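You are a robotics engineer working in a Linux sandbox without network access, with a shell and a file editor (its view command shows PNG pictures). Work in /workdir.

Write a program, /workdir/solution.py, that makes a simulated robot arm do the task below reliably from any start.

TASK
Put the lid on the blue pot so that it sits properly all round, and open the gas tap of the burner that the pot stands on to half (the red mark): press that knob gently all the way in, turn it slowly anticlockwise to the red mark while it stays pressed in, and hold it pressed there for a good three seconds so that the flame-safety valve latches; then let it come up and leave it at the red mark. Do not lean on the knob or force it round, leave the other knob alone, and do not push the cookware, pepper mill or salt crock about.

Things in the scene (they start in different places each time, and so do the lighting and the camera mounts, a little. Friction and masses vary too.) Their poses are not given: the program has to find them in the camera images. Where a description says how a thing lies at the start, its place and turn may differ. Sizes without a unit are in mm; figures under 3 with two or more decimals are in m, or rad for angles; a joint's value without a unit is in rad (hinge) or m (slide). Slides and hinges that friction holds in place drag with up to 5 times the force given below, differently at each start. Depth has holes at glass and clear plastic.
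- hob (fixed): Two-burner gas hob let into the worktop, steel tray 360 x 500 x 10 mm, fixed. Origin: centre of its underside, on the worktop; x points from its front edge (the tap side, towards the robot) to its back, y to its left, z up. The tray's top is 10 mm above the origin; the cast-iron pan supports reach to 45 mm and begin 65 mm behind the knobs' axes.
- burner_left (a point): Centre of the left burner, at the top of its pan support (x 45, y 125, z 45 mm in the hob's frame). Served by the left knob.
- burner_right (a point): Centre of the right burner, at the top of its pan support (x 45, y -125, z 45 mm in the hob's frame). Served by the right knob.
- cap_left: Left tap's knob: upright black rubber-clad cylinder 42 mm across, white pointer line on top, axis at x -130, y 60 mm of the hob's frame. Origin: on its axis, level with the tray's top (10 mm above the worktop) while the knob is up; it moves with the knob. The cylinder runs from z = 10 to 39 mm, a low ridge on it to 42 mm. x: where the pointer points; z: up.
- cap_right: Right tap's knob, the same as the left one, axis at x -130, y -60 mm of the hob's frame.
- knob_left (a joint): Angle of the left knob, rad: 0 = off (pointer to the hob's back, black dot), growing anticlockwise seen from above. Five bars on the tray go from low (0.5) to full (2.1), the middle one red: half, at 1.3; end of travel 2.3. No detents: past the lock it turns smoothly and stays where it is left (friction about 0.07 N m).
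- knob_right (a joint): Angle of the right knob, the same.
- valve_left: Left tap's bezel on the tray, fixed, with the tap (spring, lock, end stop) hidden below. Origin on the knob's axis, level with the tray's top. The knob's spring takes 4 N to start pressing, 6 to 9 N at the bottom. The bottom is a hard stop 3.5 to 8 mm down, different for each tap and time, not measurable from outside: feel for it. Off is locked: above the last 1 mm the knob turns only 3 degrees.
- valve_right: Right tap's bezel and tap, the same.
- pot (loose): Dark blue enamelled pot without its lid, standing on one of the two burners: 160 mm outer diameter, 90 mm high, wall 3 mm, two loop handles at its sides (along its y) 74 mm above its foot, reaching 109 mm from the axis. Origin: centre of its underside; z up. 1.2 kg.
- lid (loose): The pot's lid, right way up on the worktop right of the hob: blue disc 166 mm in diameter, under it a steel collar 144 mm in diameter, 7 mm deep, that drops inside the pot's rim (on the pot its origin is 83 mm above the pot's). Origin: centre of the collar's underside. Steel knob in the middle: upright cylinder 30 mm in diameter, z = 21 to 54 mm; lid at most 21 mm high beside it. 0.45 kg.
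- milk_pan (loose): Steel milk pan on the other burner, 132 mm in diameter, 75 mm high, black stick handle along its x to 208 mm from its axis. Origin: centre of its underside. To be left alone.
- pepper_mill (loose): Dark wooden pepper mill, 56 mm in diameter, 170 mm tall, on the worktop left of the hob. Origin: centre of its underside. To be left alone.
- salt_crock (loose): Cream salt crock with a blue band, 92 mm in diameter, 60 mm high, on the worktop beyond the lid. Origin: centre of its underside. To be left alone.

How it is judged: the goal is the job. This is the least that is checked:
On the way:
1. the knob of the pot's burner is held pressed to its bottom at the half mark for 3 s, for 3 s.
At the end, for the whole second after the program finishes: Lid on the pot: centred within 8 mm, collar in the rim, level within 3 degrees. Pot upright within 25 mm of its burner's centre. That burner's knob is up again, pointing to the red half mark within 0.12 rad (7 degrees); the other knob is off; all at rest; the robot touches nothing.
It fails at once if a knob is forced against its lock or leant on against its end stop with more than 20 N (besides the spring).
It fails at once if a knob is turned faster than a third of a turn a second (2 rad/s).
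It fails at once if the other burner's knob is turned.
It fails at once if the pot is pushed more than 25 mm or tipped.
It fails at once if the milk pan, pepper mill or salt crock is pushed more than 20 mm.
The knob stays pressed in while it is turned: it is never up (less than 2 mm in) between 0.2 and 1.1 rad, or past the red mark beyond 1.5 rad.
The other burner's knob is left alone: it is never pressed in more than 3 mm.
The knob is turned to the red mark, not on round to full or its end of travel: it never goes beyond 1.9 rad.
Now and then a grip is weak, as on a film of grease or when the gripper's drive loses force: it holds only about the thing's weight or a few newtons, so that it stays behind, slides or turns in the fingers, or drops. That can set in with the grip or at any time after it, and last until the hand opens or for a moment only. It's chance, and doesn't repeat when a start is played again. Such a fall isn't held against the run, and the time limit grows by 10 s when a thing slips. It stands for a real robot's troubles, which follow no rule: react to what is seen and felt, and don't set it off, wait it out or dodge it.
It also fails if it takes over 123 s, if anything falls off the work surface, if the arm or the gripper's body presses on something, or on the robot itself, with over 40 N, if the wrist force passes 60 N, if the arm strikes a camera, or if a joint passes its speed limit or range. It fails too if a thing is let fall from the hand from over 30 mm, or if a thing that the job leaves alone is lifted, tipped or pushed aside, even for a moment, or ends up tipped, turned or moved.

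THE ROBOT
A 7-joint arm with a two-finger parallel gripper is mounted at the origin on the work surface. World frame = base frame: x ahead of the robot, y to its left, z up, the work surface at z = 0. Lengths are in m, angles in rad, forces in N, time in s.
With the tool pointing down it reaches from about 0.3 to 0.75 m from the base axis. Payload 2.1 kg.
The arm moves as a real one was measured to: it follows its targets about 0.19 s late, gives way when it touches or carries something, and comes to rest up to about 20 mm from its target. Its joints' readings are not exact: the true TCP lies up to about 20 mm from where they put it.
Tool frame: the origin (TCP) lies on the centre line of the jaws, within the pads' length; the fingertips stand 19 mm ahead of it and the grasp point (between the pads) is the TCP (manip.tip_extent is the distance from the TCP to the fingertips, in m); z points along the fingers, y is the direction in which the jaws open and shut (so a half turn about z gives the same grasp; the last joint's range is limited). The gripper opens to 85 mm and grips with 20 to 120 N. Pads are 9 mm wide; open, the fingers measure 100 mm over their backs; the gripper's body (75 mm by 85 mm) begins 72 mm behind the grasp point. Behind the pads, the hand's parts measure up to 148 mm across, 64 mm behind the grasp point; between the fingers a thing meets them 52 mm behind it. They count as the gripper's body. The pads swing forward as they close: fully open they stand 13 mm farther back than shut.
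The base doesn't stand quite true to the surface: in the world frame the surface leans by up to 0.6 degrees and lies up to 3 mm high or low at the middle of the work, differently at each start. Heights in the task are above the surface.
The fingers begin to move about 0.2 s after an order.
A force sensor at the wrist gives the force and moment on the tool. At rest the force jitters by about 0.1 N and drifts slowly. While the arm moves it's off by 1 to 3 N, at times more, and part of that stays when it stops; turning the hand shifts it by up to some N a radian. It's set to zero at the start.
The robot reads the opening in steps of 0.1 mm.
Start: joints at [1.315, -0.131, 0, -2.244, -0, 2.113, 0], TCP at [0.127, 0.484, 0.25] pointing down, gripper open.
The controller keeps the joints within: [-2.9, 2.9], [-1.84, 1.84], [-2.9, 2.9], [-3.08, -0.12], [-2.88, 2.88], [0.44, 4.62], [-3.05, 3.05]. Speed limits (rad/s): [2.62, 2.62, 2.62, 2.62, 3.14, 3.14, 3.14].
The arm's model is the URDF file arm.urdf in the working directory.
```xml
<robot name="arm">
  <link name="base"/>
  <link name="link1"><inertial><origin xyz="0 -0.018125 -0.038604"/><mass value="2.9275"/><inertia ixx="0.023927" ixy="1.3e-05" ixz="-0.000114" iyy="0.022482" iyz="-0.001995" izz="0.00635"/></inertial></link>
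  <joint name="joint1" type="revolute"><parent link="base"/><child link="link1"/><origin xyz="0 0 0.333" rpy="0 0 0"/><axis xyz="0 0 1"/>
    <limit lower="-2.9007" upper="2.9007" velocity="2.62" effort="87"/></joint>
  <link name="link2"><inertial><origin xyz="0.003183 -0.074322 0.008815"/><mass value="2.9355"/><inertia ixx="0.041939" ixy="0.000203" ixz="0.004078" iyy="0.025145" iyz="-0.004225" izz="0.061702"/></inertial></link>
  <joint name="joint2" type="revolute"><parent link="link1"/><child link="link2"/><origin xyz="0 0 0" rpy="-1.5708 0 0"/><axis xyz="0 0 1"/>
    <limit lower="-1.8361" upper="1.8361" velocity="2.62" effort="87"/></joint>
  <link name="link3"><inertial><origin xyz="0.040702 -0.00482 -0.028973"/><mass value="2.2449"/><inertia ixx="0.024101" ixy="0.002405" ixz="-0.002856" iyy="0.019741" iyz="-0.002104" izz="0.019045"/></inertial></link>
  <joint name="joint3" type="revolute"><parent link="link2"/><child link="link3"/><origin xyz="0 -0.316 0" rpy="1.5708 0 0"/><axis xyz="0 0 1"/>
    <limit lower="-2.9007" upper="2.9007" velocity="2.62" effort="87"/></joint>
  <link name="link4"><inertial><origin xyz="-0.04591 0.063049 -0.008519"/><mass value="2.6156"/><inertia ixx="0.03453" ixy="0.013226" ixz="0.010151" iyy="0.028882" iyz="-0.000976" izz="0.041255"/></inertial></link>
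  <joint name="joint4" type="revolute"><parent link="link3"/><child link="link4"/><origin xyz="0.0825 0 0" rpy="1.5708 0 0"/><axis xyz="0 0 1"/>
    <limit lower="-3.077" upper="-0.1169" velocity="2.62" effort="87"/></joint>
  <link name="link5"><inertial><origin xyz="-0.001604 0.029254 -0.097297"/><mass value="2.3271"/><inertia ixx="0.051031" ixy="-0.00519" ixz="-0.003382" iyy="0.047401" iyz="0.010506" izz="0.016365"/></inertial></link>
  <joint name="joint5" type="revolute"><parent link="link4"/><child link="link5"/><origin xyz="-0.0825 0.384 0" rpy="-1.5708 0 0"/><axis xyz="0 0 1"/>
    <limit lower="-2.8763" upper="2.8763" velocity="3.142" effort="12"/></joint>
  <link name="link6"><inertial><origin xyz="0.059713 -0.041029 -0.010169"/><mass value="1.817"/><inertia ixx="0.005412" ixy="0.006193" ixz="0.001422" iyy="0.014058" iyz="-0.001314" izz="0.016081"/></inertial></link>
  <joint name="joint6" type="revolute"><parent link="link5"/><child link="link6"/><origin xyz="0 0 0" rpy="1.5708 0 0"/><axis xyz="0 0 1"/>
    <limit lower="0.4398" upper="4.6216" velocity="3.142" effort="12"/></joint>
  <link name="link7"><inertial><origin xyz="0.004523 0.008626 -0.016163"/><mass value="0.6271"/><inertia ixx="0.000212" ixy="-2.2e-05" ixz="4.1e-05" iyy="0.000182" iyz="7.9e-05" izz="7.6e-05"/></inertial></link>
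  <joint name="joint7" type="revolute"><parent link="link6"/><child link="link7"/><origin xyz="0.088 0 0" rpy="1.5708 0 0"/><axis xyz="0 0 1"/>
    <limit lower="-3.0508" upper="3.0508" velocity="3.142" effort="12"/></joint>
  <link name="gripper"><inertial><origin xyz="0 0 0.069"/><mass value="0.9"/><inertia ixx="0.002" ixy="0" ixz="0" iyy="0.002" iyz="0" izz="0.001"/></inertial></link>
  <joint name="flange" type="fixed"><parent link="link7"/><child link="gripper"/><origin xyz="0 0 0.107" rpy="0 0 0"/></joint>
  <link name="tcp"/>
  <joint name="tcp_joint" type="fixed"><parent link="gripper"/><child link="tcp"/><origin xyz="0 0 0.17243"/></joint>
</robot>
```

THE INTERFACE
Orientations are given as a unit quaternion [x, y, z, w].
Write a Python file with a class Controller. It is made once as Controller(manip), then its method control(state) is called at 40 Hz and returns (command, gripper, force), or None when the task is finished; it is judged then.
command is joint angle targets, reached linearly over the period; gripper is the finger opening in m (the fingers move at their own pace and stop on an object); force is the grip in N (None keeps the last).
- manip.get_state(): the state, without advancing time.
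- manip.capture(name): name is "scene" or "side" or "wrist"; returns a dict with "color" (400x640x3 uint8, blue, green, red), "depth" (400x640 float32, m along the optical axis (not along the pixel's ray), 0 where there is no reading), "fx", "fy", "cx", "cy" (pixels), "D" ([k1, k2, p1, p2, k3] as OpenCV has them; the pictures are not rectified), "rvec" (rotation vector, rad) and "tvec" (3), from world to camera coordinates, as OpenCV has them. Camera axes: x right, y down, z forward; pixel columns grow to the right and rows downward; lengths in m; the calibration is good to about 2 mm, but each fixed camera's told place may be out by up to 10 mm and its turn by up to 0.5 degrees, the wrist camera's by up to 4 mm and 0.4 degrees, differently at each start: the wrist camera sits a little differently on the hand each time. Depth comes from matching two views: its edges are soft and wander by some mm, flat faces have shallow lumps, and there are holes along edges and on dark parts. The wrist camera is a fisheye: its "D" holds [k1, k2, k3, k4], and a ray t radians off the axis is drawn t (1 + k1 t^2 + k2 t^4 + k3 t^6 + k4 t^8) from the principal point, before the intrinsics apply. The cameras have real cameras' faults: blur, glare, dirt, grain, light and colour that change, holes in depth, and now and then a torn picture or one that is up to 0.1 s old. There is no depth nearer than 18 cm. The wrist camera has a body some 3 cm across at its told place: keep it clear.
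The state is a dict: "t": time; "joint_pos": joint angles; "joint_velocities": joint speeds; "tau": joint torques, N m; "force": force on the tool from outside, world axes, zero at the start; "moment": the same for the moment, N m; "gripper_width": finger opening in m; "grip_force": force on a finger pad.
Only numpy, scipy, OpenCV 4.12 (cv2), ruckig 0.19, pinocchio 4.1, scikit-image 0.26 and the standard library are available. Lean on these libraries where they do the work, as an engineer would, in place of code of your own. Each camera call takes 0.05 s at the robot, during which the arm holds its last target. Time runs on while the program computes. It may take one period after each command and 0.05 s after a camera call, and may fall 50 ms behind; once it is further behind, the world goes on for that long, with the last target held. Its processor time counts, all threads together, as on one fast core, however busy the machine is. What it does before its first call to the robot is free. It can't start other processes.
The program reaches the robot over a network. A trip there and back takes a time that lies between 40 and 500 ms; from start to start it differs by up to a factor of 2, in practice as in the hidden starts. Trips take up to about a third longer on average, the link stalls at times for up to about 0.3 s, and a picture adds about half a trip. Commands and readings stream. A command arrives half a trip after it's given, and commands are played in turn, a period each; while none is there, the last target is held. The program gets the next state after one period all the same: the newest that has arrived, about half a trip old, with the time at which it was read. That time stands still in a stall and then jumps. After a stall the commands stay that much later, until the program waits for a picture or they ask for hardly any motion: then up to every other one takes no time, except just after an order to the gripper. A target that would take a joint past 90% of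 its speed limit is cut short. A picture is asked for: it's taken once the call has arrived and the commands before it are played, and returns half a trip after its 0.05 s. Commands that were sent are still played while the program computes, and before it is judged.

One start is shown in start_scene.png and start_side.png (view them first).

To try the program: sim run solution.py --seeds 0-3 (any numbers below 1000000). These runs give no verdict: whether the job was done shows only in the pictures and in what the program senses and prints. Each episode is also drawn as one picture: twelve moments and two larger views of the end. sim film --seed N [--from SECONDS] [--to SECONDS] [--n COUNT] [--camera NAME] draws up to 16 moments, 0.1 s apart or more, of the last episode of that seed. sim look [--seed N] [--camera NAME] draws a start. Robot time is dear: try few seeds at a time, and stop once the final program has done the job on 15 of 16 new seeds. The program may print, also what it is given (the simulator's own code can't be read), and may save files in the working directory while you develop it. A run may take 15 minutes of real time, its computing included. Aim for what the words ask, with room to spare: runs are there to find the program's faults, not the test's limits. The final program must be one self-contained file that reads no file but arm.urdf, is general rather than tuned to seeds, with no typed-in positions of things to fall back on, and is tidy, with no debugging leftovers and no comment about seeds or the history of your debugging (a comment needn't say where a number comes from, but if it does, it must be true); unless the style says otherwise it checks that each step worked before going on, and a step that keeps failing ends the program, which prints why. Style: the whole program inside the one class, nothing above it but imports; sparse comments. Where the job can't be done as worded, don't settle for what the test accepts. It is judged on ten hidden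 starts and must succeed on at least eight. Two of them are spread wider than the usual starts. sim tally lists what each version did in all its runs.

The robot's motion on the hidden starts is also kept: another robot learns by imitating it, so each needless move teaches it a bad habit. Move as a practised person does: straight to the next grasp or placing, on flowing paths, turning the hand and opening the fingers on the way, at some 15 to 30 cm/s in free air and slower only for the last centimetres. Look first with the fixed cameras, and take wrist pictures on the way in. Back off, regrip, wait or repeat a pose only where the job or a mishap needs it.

View /workdir/start_scene.png

View /workdir/start_side.png

```bash
cd /workdir; ls -la; sim --help; sim run --help; sim film --help; sim look --help; nproc; python -V
```

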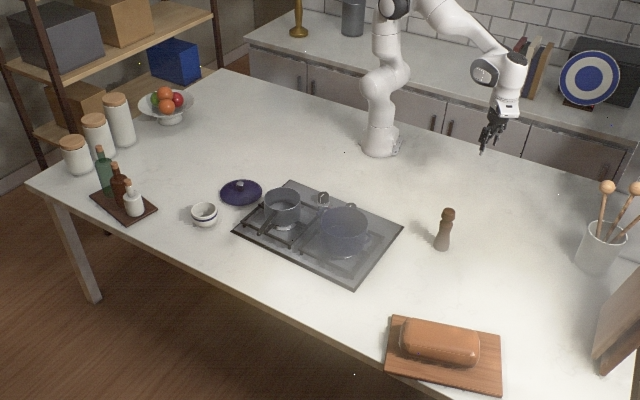

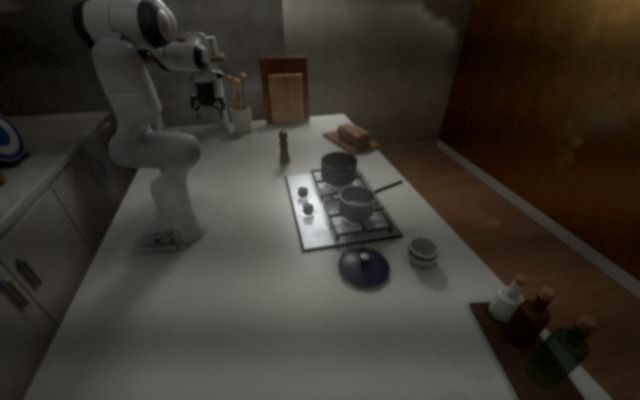

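```text
total 664
drwxr-xr-x  3 agent agent   4096 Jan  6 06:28 .
drwxr-xr-x 23 root  root    4096 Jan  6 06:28 ..
-rw-r--r--  1 agent agent   3549 Jan  1  1970 arm.urdf
drwxr-xr-x  2 agent agent   4096 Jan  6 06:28 pics
-rw-r--r--  1 agent agent 367190 Jan  1  1970 start_scene.png
-rw-r--r--  1 agent agent 292996 Jan  1  1970 start_side.png
usage: sim [-h] {run,look,film,tally} ...

positional arguments:
  {run,look,film,tally}

options:
  -h, --help            show this help message and exit
usage: sim run [-h] [--seeds SEEDS] [--film] program

positional arguments:
  program

options:
  -h, --help     show this help message and exit
  --seeds SEEDS
  --film
usage: sim film [-h] [--seed SEED] [--from START] [--to STOP] [--n N]
                [--camera CAMERA]

options:
  -h, --help       show this help message and exit
  --seed SEED
  --from START
  --to STOP
  --n N
  --camera CAMERA
usage: sim look [-h] [--seed SEED] [--camera CAMERA]

options:
  -h, --help       show this help message and exit
  --seed SEED
  --camera CAMERA
4
Python 3.13.15
```

```bash
cd /workdir; ls pics; cat arm.urdf | head -5; mkdir -p dev data; cat > dev/grab.py <<'E'
import numpy as np, pickle, time, os, glob
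class Controller:
    def __init__(s, manip):
        s.m=manip
        print([a for a in dir(manip) if not a.startswith('_')], manip.tip_extent)
        d={}
        st=manip.get_state(); print(st)
        for n in ['scene','side','wrist']:
            d[n]=manip.capture(n); print(n, manip.get_state()['t'])
        d['state']=manip.get_state()
        k=len(glob.glob('/workdir/data/g*.pkl'))
        pickle.dump(d,open(f'/workdir/data/g{k}_{os.getpid()}.pkl','wb'))
        for n in ['scene','side','wrist']:
            print({k:v for k,v in d[n].items() if k not in('color','depth')})
    def control(s,st):
        return None
E
sim run dev/grab.py --seeds 0-0; ls data pics
```

```text
<robot name="arm">
  <link name="base"/>
  <link name="link1"><inertial><origin xyz="0 -0.018125 -0.038604"/><mass value="2.9275"/><inertia ixx="0.023927" ixy="1.3e-05" ixz="-0.000114" iyy="0.022482" iyz="-0.001995" izz="0.00635"/></inertial></link>
  <joint name="joint1" type="revolute"><parent link="base"/><child link="link1"/><origin xyz="0 0 0.333" rpy="0 0 0"/><axis xyz="0 0 1"/>
    <limit lower="-2.9007" upper="2.9007" velocity="2.62" effort="87"/></joint>
seed 0: ran (2.73 s)
  peaks (forces smoothed over 0.04 s; joint_speed as a share of its limit): {'wrist_N': 0.03, 'joint_speed': 0.0}
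  printed:
    ['PlanningError', 'capture', 'get_state', 'tip_extent'] 0.019
    {'t': 0.0, 'joint_pos': array([ 1.31499901e+00, -1.26515483e-01, -2.17746873e-05, -2.24332192e+00,
           -1.08800078e-07,  2.11258556e+00,  2.01348064e-06]), 'joint_velocities': array([-0.00191869, -0.00112212, -0.00161504,  0.00018997,  0.00097172,
            0.00237826,  0.00055125]), 'tau': array([ -0.07259594, -27.19468864,  -0.16214566,  23.35767637,
             0.67590532,   2.43439278,  -0.04072214]), 'force': array([0., 0., 0.]), 'moment': array([-0.00439928, -0.00284562, -0.00661722]), 'grip_force': 0.0, 'gripper_width': 0.085436}
    scene 0.3167
    side 0.7833
    wrist 1.3
    {'fx': 509.1, 'fy': 509.1, 'cx': 317.3, 'cy': 206.6, 'D': array([-0.0003,  0.    ,  0.    ,  0.    ,  0.    ]), 'rvec': array([ 1.23208528,  2.20395666, -1.00022757]), 'tvec': array([ 0.27067252, -0.25011502,  2.26573516])}
    {'fx': 293.11111111111114, 'fy': 293.11111111111114, 'cx': 323.3666666666667, 'cy': 195.92222222222222, 'D': array([0., 0., 0., 0., 0.]), 'rvec': array([ 2.16519007, -0.30009419,  0.15923743]), 'tvec': array([-0.5352705 ,  0.12392164,  1.06230689])}
    {'fx': 419.3, 'fy': 419.0, 'cx': 319.5, 'cy': 199.5, 'D': array([-0.012,  0.   ,  0.   ,  0.   ]), 'rvec': array([-0.39573615, -3.06602111, -0.35332142]), 'tvec': array([-0.00104576, -0.5167696 ,  0.29242407])}
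1 run
data:
g0_965.pkl

pics:
```

```bash
cd /workdir; rm data/*; sed -i 's/print({k.*/pass/; s/print(\[a.*//; s/; print(st)//' dev/grab.py; sed -i 's/g{k}_{os.getpid()}/g{time.time():.3f}/' dev/grab.py; for i in 0 1 2 3 4 5 6 7; do sim run dev/grab.py --seeds $i-$i | grep -E "seed|wrist 1|wrist 0"; mv data/g1*.pkl data/s$i.pkl; done; ls data pics
cat > dev/v.py <<'E'
import pickle,cv2,numpy as np
for n in ['scene','side']:
  ims=[]
  for i in range(8):
    d=pickle.load(open(f'data/s{i}.pkl','rb'))[n]
    R=cv2.Rodrigues(d['rvec'])[0]; print(n,i,-R.T@d['tvec'],d['fx'],d['D'])
    z=d['depth']; zc=cv2.applyColorMap(np.clip((z-.5)/2*255,0,255).astype(np.uint8),cv2.COLORMAP_TURBO); zc[z==0]=0
    ims.append(np.hstack([d['color'],zc]) if i<2 else d['color'])
  cv2.imwrite(f'pics/{n}.png',np.vstack([ims[0],ims[1],np.hstack(ims[2:4]),np.hstack(ims[4:6]),np.hstack(ims[6:8])]))
E
python dev/v.py
```

View /workdir/pics/scene.png

View /workdir/pics/side.png

```text
seed 0: ran (2.73 s)
    wrist 1.3
seed 1: ran (2.5 s)
    wrist 1.0667
seed 2: ran (3.26 s)
    wrist 1.7417
seed 3: ran (2.91 s)
    wrist 1.4667
seed 4: ran (2.72 s)
    wrist 1.275
seed 5: ran (2.88 s)
    wrist 1.45
seed 6: ran (2.7 s, 0.05 s of it while the program computed)
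    wrist 1.2917
seed 7: ran (2.84 s)
    wrist 1.275
data:
s0.pkl
s1.pkl
s2.pkl
s3.pkl
s4.pkl
s5.pkl
s6.pkl
s7.pkl

pics:
scene 0 [1.76063958 0.72475216 1.28228684] 509.1 [-0.0003  0.      0.      0.      0.    ]
scene 1 [1.77510285 0.71230528 1.22284409] 509.1 [-0.0003  0.      0.      0.      0.    ]
scene 2 [1.77621765 0.73250877 1.26426836] 509.1 [-0.0003  0.      0.      0.      0.    ]
scene 3 [1.76640483 0.72307866 1.27106161] 509.1 [-0.0003  0.      0.      0.      0.    ]
scene 4 [1.78350842 0.75281369 1.25655733] 509.1 [-0.0003  0.      0.      0.      0.    ]
scene 5 [1.76888673 0.71135258 1.26506132] 509.1 [-0.0003  0.      0.      0.      0.    ]
scene 6 [1.77203558 0.72724743 1.26267594] 509.1 [-0.0003  0.      0.      0.      0.    ]
scene 7 [1.74777526 0.70792321 1.2470775 ] 509.1 [-0.0003  0.      0.      0.      0.    ]
side 0 [ 0.29520264 -0.91462639  0.71181526] 293.11111111111114 [0. 0. 0. 0. 0.]
side 1 [ 0.30080714 -0.89633713  0.73143043] 293.11111111111114 [0. 0. 0. 0. 0.]
side 2 [ 0.29082623 -0.89552944  0.74430959] 293.11111111111114 [0. 0. 0. 0. 0.]
side 3 [ 0.26746287 -0.88501296  0.70913181] 293.11111111111114 [0. 0. 0. 0. 0.]
side 4 [ 0.31460219 -0.92393864  0.74965131] 293.11111111111114 [0. 0. 0. 0. 0.]
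side 5 [ 0.27572005 -0.90673212  0.72817486] 293.11111111111114 [0. 0. 0. 0. 0.]
side 6 [ 0.2988119  -0.9076085   0.73315597] 293.11111111111114 [0. 0. 0. 0. 0.]
side 7 [ 0.27222586 -0.9186393   0.72978276] 293.11111111111114 [0. 0. 0. 0. 0.]
```

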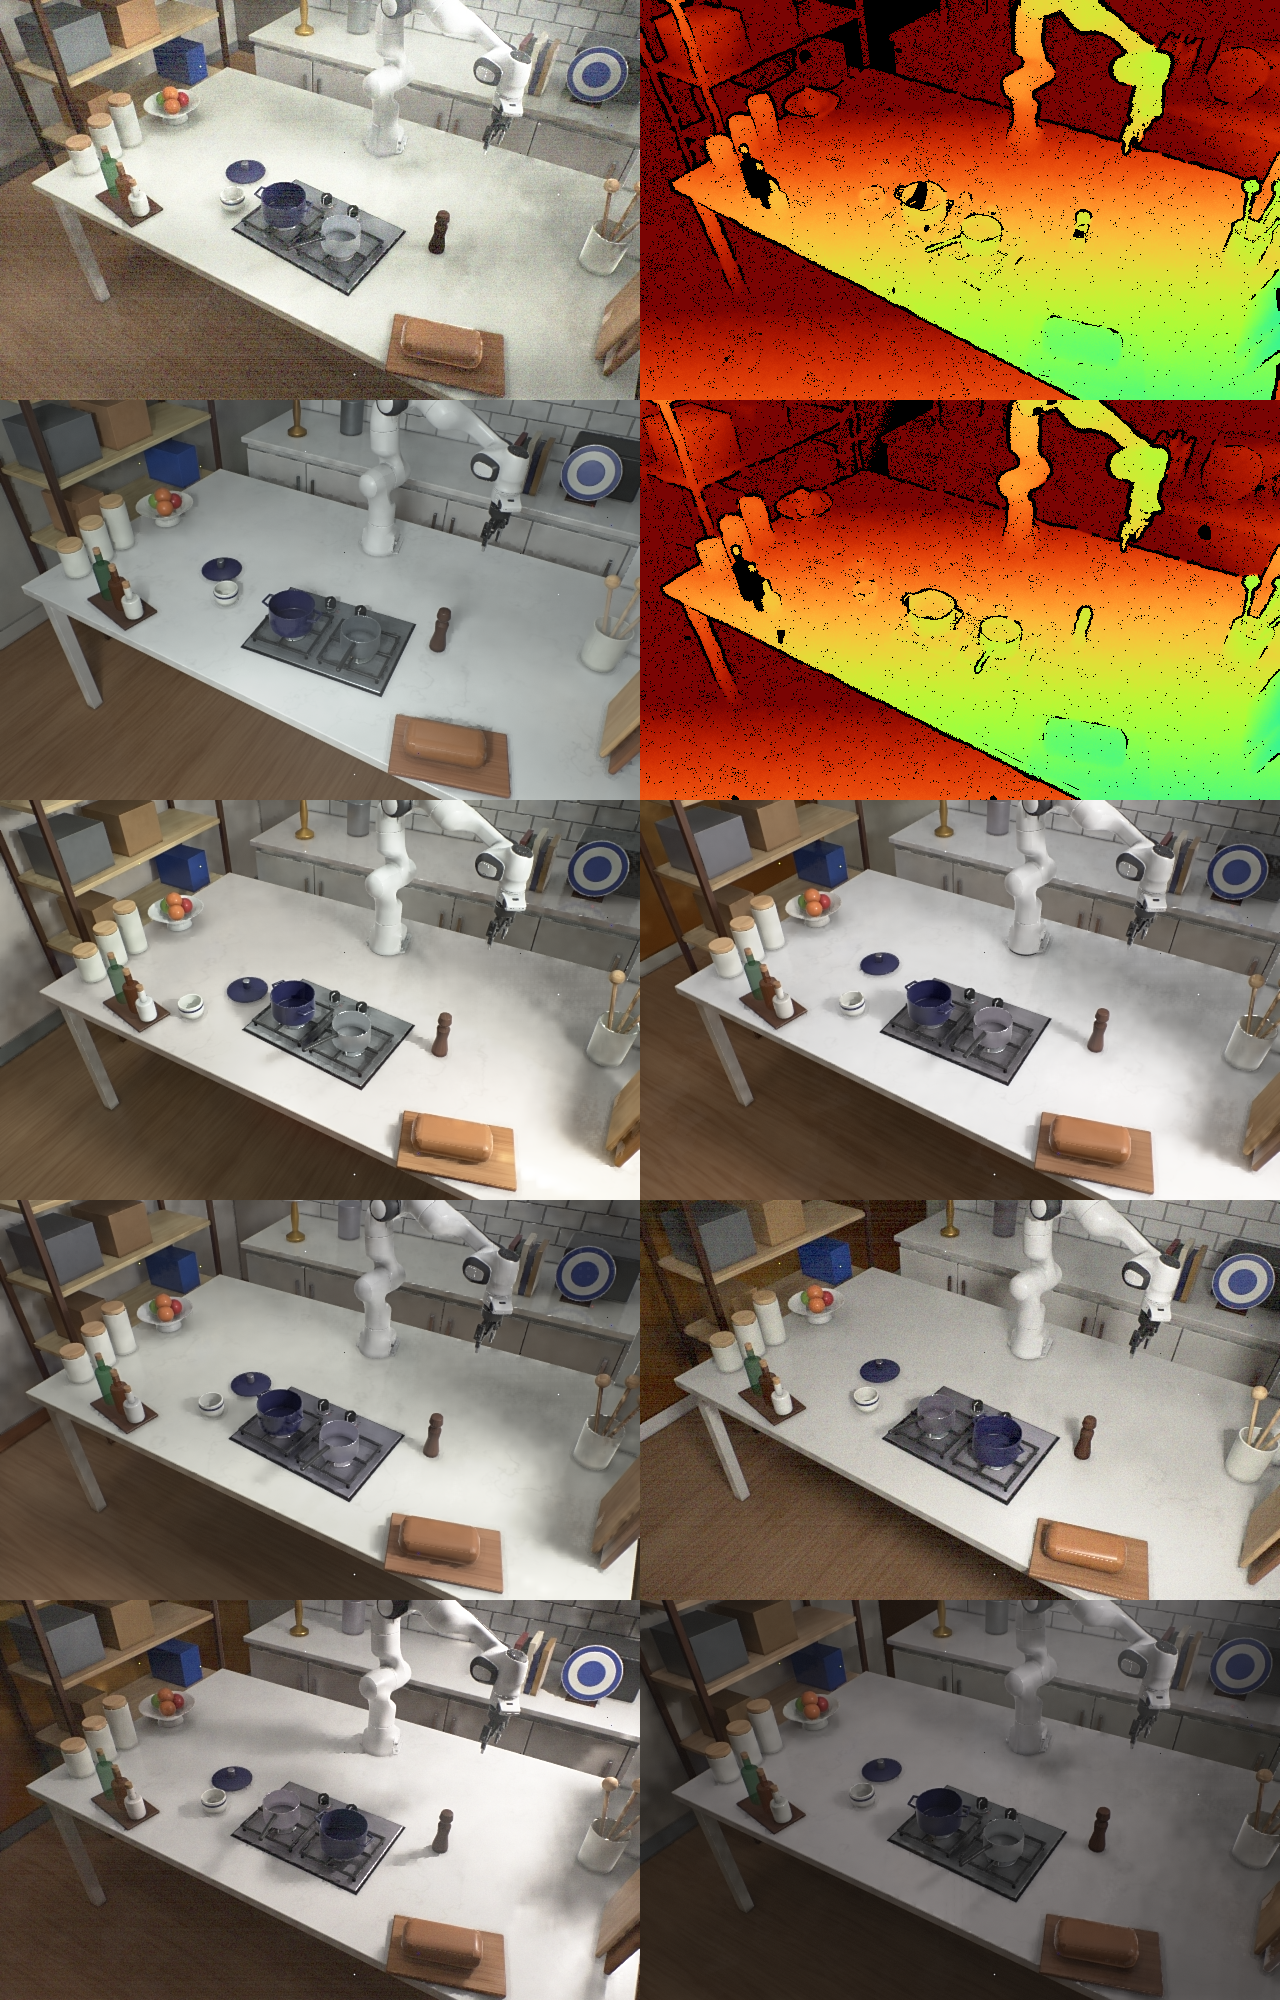

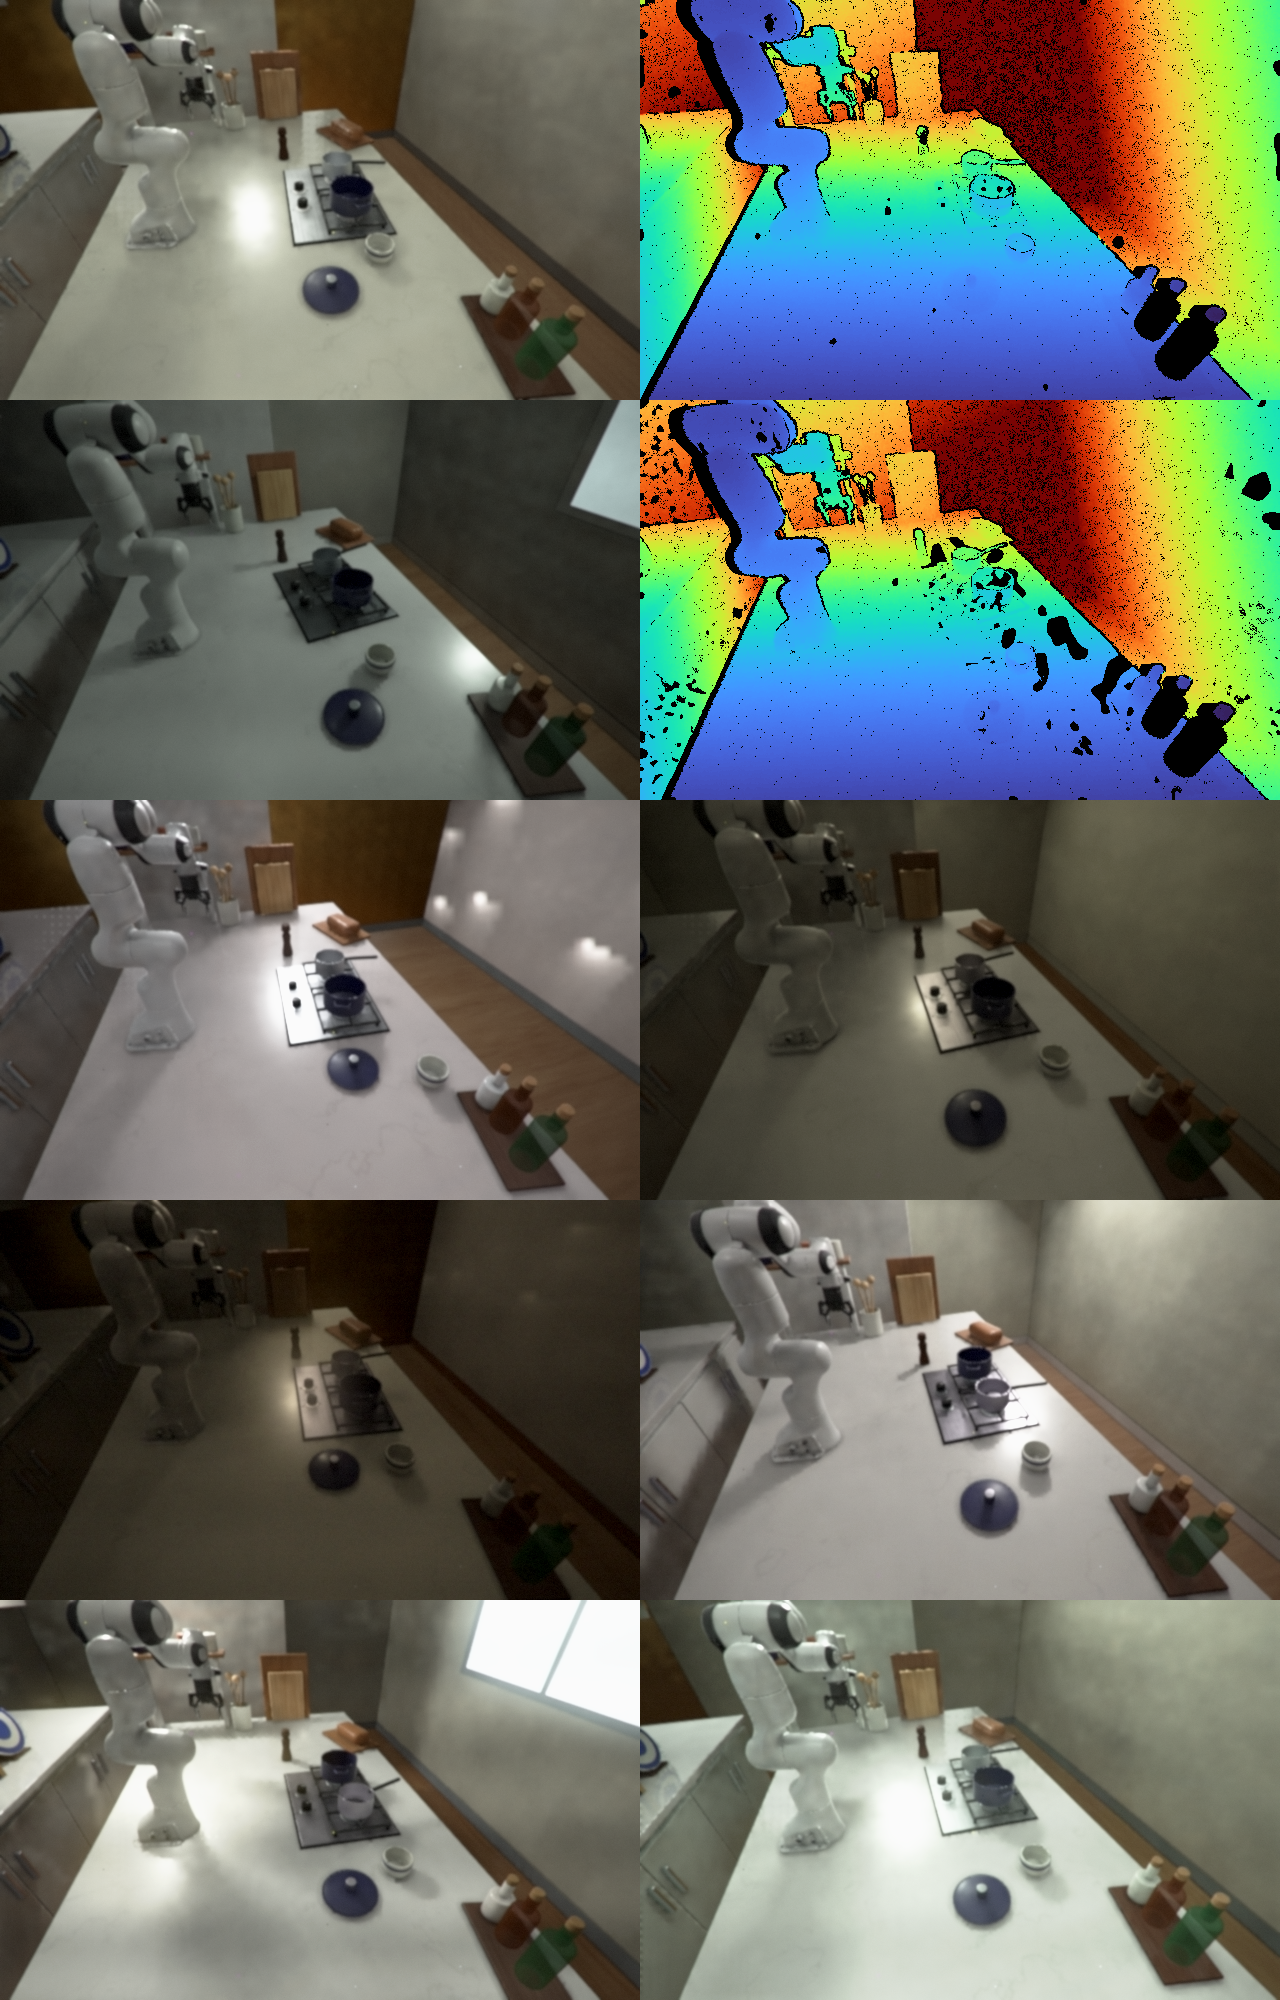

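```bash
cd /workdir; cat > dev/v2.py <<'E'
import pickle,cv2,numpy as np,pinocchio as pin
np.set_printoptions(precision=4,suppress=True)
M=pin.buildModelFromUrdf('arm.urdf');D=M.createData();F=M.getFrameId('tcp')
def cloud(d):
    R=cv2.Rodrigues(d['rvec'])[0]; v,u=np.mgrid[:400,:640]; z=d['depth']
    P=np.stack([(u-d['cx'])/d['fx']*z,(v-d['cy'])/d['fy']*z,z],-1)
    return (P-d['tvec'])@R, z>0
rows=[];w=[]
for i in range(8):
    a=pickle.load(open(f'data/s{i}.pkl','rb'))
    pin.framesForwardKinematics(M,D,a['state']['joint_pos']);T=D.oMf[F].homogeneous
    d=a['wrist'];R=cv2.Rodrigues(d['rvec'])[0];C=np.eye(4);C[:3,:3]=R.T;C[:3,3]=-R.T@d['tvec']
    X=np.linalg.inv(T)@C; print(X[:3,3],X[:3,:3].ravel())
    if i==0: print(T)
    w.append(d['color'])
    r=[]
    for n in ['scene','side']:
        P,ok=cloud(a[n]); ok&=(P[...,0]>.2)&(P[...,0]<.9)&(abs(P[...,1])<.65)
        Q=P[ok]; t=Q[abs(Q[:,2])<.03]
        for k in range(5):
            c=np.linalg.lstsq(np.c_[t[:,:2],np.ones(len(t))],t[:,2],rcond=None)[0]; e=t[:,2]-np.c_[t[:,:2],np.ones(len(t))]@c; t=t[abs(e)<2*e.std()]
        print('  ',n,c,e.std())
        Q[:,2]-=np.c_[Q[:,:2],np.ones(len(Q))]@c
        o=np.argsort(Q[:,2]);Q=Q[o]
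        im=np.zeros((175,325,3),np.uint8);col=cv2.applyColorMap(np.clip((Q[:,2]+.01)/.17*255,0,255).astype(np.uint8),cv2.COLORMAP_TURBO)[:,0]
        im[((.9-Q[:,0])/.004).astype(int),((.65-Q[:,1])/.004).astype(int)]=col
        r.append(cv2.resize(im,None,fx=2,fy=2,interpolation=0))
    rows.append(np.hstack(r))
cv2.imwrite('pics/top.png',np.vstack(rows[:5]));cv2.imwrite('pics/w.png',np.vstack([np.hstack(w[:2]),np.hstack(w[2:4])]))
E
python dev/v2.py
```

View /workdir/pics/top.png

View /workdir/pics/w.png

```text
[-0.0638 -0.0009 -0.1539] [ 0.001   0.9728  0.2316 -1.      0.0008  0.0009  0.0007 -0.2316  0.9728]
[[ 0.253   0.9675 -0.0011  0.1265]
 [ 0.9674 -0.253  -0.0041  0.4835]
 [-0.0042 -0.     -1.      0.2482]
 [ 0.      0.      0.      1.    ]]
   scene [-0.0076  0.0099  0.0188] 0.0039495302537076995
   side [-0.0078  0.0099  0.0048] 0.0018484586405538308
[-0.0638 -0.0009 -0.1539] [ 0.001   0.9728  0.2316 -1.      0.0008  0.0009  0.0007 -0.2316  0.9728]
   scene [-0.0064  0.0042 -0.0036] 0.0043379661874995866
   side [-0.012  -0.0016  0.0004] 0.0019679902037512916
[-0.0638 -0.0009 -0.1539] [ 0.001   0.9728  0.2316 -1.      0.0008  0.0009  0.0007 -0.2316  0.9728]
   scene [ 0.0022  0.0145 -0.0141] 0.004259526328262194
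   side [ 0.0091  0.0112 -0.0036] 0.001963848981671311
[-0.0638 -0.0009 -0.1539] [ 0.001   0.9728  0.2316 -1.      0.0008  0.0009  0.0007 -0.2316  0.9728]
   scene [ 0.0116  0.0011 -0.0101] 0.004130939801159931
   side [ 0.0117 -0.0047 -0.016 ] 0.0018848499969292224
[-0.0638 -0.0009 -0.1539] [ 0.001   0.9728  0.2316 -1.      0.0008  0.0009  0.0007 -0.2317  0.9728]
   scene [-0.0069 -0.0003  0.0179] 0.004144287720381334
   side [-0.0099  0.0032  0.0065] 0.0019349011173330185
[-0.0638 -0.0009 -0.1539] [ 0.001   0.9728  0.2316 -1.      0.0008  0.0009  0.0007 -0.2316  0.9728]
   scene [-0.0032  0.0055  0.0097] 0.004162912412982403
   side [0.0021 0.0136 0.0036] 0.0019266083124078017
[-0.0638 -0.0009 -0.1539] [ 0.001   0.9728  0.2316 -1.      0.0008  0.0009  0.0007 -0.2316  0.9728]
   scene [-0.0045  0.0014  0.0023] 0.004015433451222516
   side [-0.0014  0.002   0.0066] 0.0018385316689044798
[-0.0638 -0.0009 -0.1539] [ 0.001   0.9728  0.2316 -1.      0.0008  0.0009  0.0007 -0.2316  0.9728]
   scene [0.0002 0.0105 0.005 ] 0.003946628338924807
   side [0.0042 0.009  0.0019] 0.0019179079672739304
```

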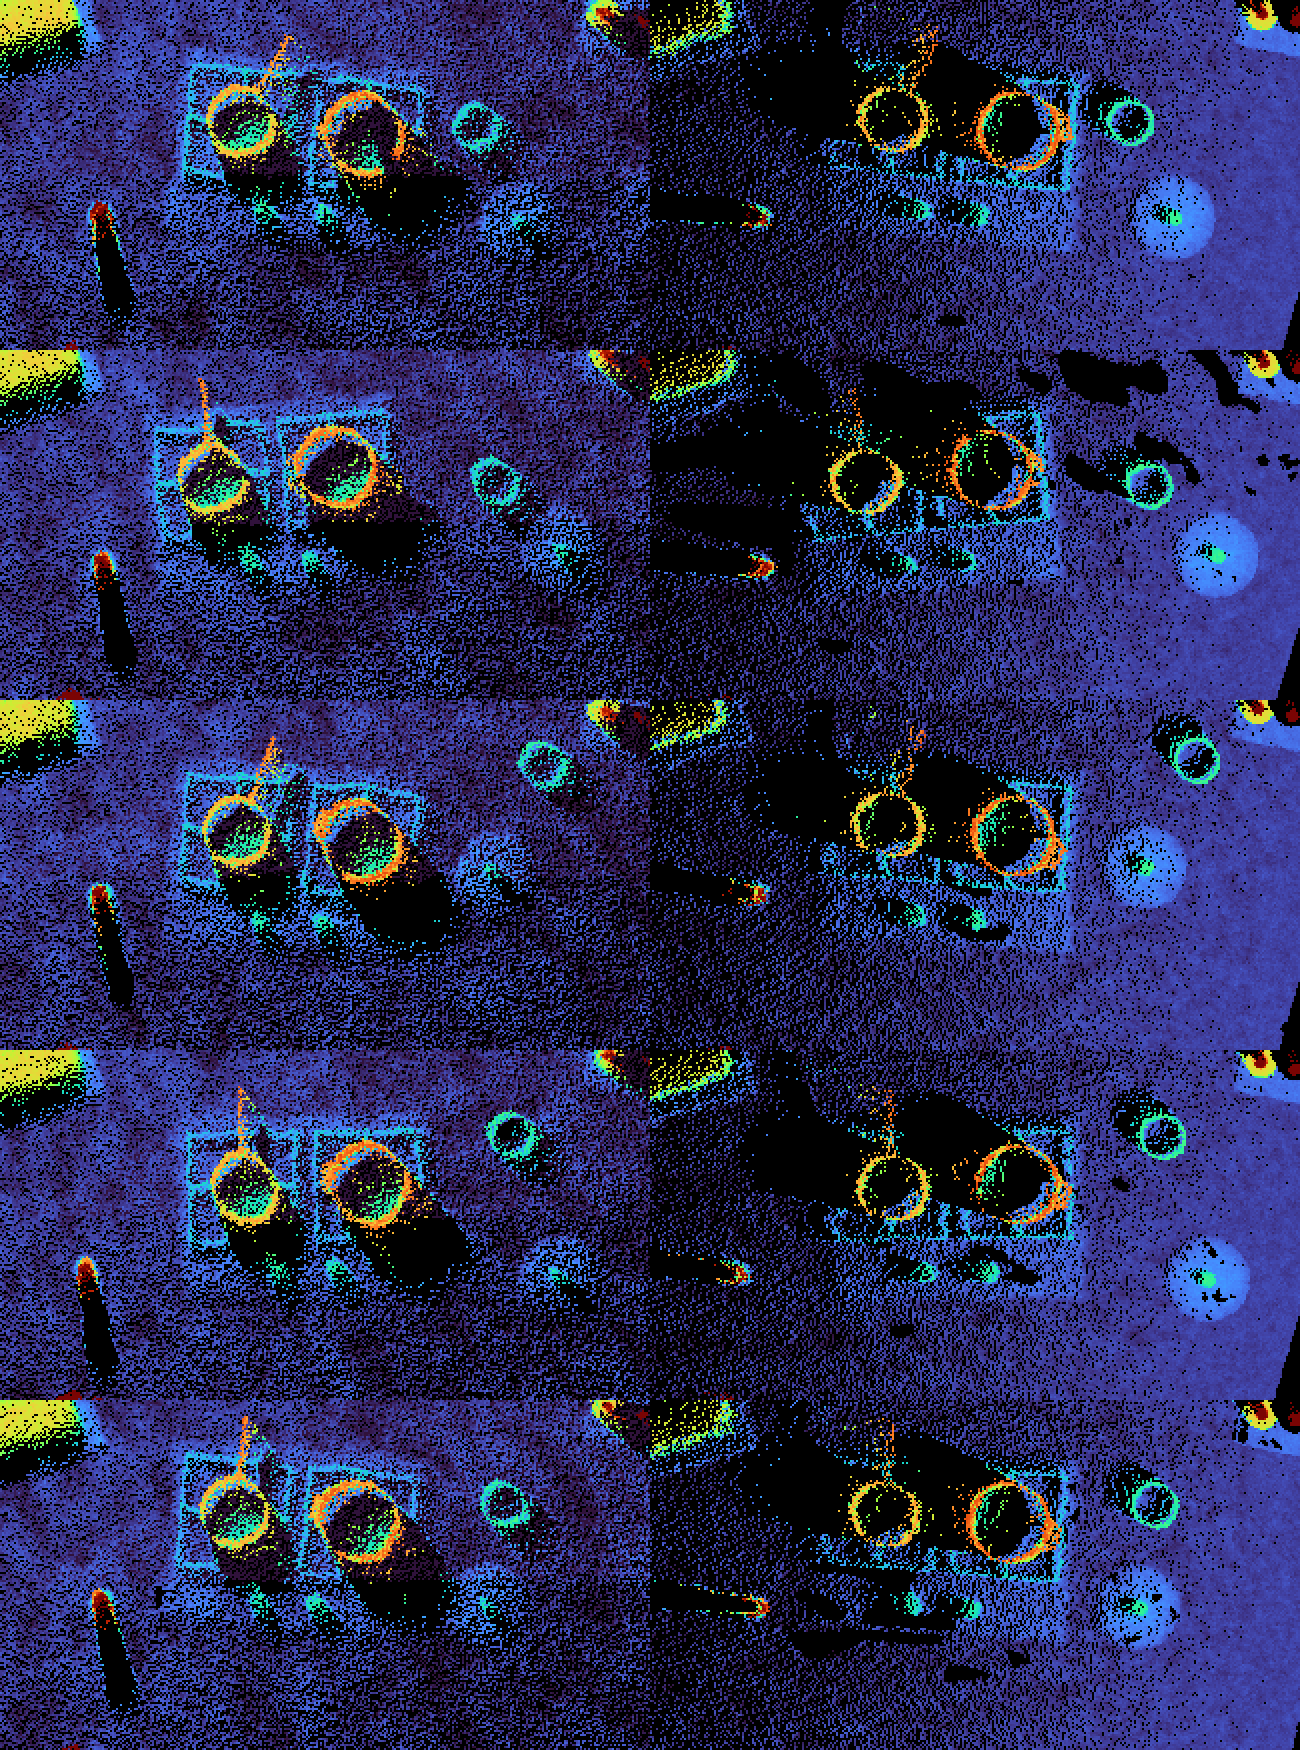

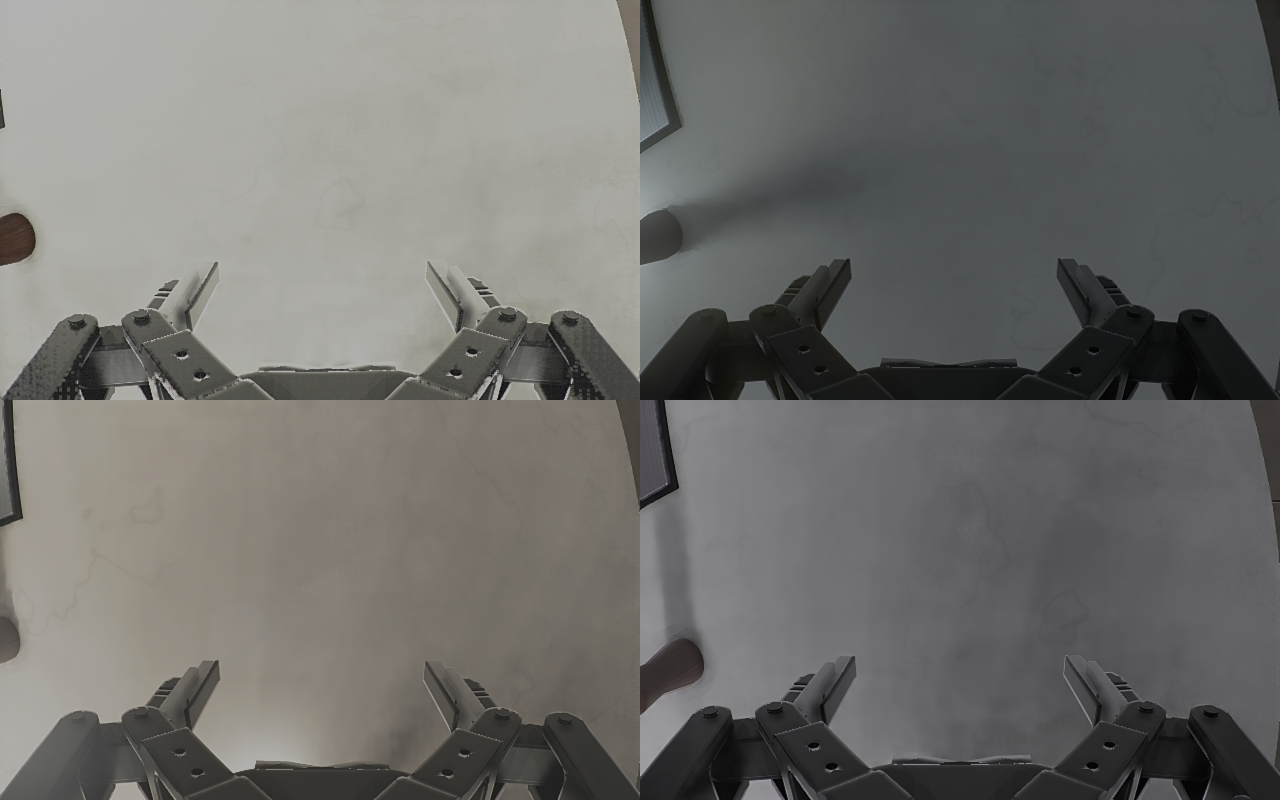

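```bash
cd /workdir; cat > dev/fx.py <<'E'
import pickle,cv2,numpy as np,time,glob
np.set_printoptions(precision=3,suppress=True)
def cloud(d):
    R=cv2.Rodrigues(d['rvec'])[0]; v,u=np.mgrid[:400,:640]; z=d['depth']
    P=np.stack([(u-d['cx'])/d['fx']*z,(v-d['cy'])/d['fy']*z,z],-1)
    return ((P-d['tvec'])@R)[z>0], d['color'][z>0]
S=.004;X0,Y0=.15,-.75;SH=(200,375)
def grid(P,w=None):
    i=((P[:,:2]-[X0,Y0])/S).astype(int)
    return np.bincount(i[:,0]*SH[1]+i[:,1],w,SH[0]*SH[1]).reshape(SH).astype(np.float32)
r=np.hypot(*np.mgrid[-30:31,-30:31])*S
def band(a,b): k=((r>=a)&(r<b)).astype(np.float32); return k/k.sum()
def f(g,k): return cv2.filter2D(g,-1,k,borderType=cv2.BORDER_CONSTANT)
def peak(s):
    i=np.unravel_index(s.argmax(),s.shape); xy=(np.array(i)+.5)*S+[X0,Y0]
    t=s.copy(); cv2.circle(t,(int(i[1]),int(i[0])),15,-1,-1)
    return np.r_[xy,s.max(),t.max()]
for fn in sorted(glob.glob('data/s*.pkl')):
  a=pickle.load(open(fn,'rb'))
  for n in ['scene','side']:
    t0=time.time()
    P,C=cloud(a[n]); ok=(P[:,0]>.151)&(P[:,0]<.949)&(abs(P[:,1])<.749)&(P[:,2]>-.05)&(P[:,2]<.25);P=P[ok];C=C[ok]
    t=P[abs(P[:,2])<.035][::5]
    for k in range(6):
        A=np.c_[t[:,:2],np.ones(len(t))];c=np.linalg.lstsq(A,t[:,2],rcond=None)[0]; e=t[:,2]-A@c; t=t[abs(e)<2*e.std()]
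    P[:,2]-=P[:,:2]@c[:2]+c[2];h=P[:,2]
    occ=lambda lo,hi: cv2.GaussianBlur(np.minimum(grid(P[(h>lo)&(h<hi)]),1),(0,0),.8)
    g=occ(.118,.15); pot=peak(f(g,band(.072,.085)-band(0,.06)))
    g=occ(.095,.13); s=f(g,band(.059,.071)-band(0,.048))
    gx,gy=(np.mgrid[:SH[0],:SH[1]]+.5)*S+np.array([X0,Y0])[:,None,None]
    pan=peak(s*(abs(np.hypot(gx-pot[0],gy-pot[1])-.25)<.04))
    N=grid(P); H=grid(P,np.clip(h,0,.06)); L=grid(P,np.log(C[:,1:].mean(1)+8.))
    def mean(G,a,b): k=band(a,b); return f(G,k)/(f(N,k)+.02)
    low=grid(P,(h>.006)&(h<.026)); flat=grid(P,h<.006); knob=grid(P,(h>.026)&(h<.062))
    s=mean(low,.035,.075)*mean(flat,.092,.112)*np.clip(mean(knob,0,.018)*2,0,1)
    print(fn,n,pot,pan,peak(s),round(time.time()-t0,3))
E
python dev/fx.py
```

```text
data/s0.pkl scene [ 0.632 -0.08   0.203  0.069] [0.656 0.168 0.474 0.197] [ 0.448 -0.392  0.778  0.328] 0.391
data/s0.pkl side [ 0.64  -0.084  0.371  0.083] [0.664 0.164 0.4   0.117] [ 0.464 -0.392  0.973  0.319] 0.2
data/s1.pkl scene [ 0.664 -0.024  0.244  0.074] [0.64  0.224 0.403 0.185] [ 0.492 -0.484  0.744  0.402] 0.178
data/s1.pkl side [ 0.66  -0.032  0.33   0.071] [0.64  0.22  0.373 0.078] [ 0.488 -0.484  0.98   0.345] 0.18
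data/s2.pkl scene [ 0.616 -0.072  0.285  0.085] [0.64  0.176 0.478 0.155] [ 0.548 -0.348  0.785  0.382] 0.16
data/s2.pkl side [ 0.628 -0.076  0.376  0.085] [0.652 0.176 0.358 0.058] [ 0.572 -0.34   0.964  0.3  ] 0.174
data/s3.pkl scene [ 0.628 -0.088  0.249  0.087] [0.62  0.16  0.416 0.149] [ 0.44  -0.472  0.81   0.354] 0.273
data/s3.pkl side [ 0.632 -0.084  0.295  0.091] [0.624 0.164 0.378 0.102] [ 0.444 -0.468  0.979  0.319] 0.227
data/s4.pkl scene [ 0.656 -0.068  0.223  0.06 ] [0.676 0.18  0.444 0.16 ] [ 0.484 -0.324  0.793  0.347] 0.219
data/s4.pkl side [ 0.656 -0.068  0.375  0.086] [0.672 0.18  0.365 0.09 ] [ 0.484 -0.328  0.961  0.298] 0.195
data/s5.pkl scene [0.664 0.2   0.341 0.085] [ 0.656 -0.048  0.412  0.223] [ 0.484 -0.452  0.755  0.397] 0.208
data/s5.pkl side [0.66  0.204 0.224 0.057] [ 0.648 -0.04   0.447  0.14 ] [ 0.484 -0.436  0.976  0.294] 0.218
data/s6.pkl scene [0.66  0.172 0.296 0.073] [ 0.652 -0.088  0.391  0.09 ] [ 0.528 -0.416  0.708  0.381] 0.212
data/s6.pkl side [0.656 0.18  0.283 0.073] [ 0.652 -0.076  0.435  0.086] [ 0.528 -0.4    0.974  0.301] 0.211
data/s7.pkl scene [ 0.632 -0.028  0.228  0.07 ] [0.648 0.22  0.478 0.115] [ 0.436 -0.436  0.738  0.358] 0.211
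data/s7.pkl side [ 0.64  -0.032  0.354  0.087] [0.648 0.22  0.358 0.08 ] [ 0.452 -0.436  0.97   0.323] 0.167
```

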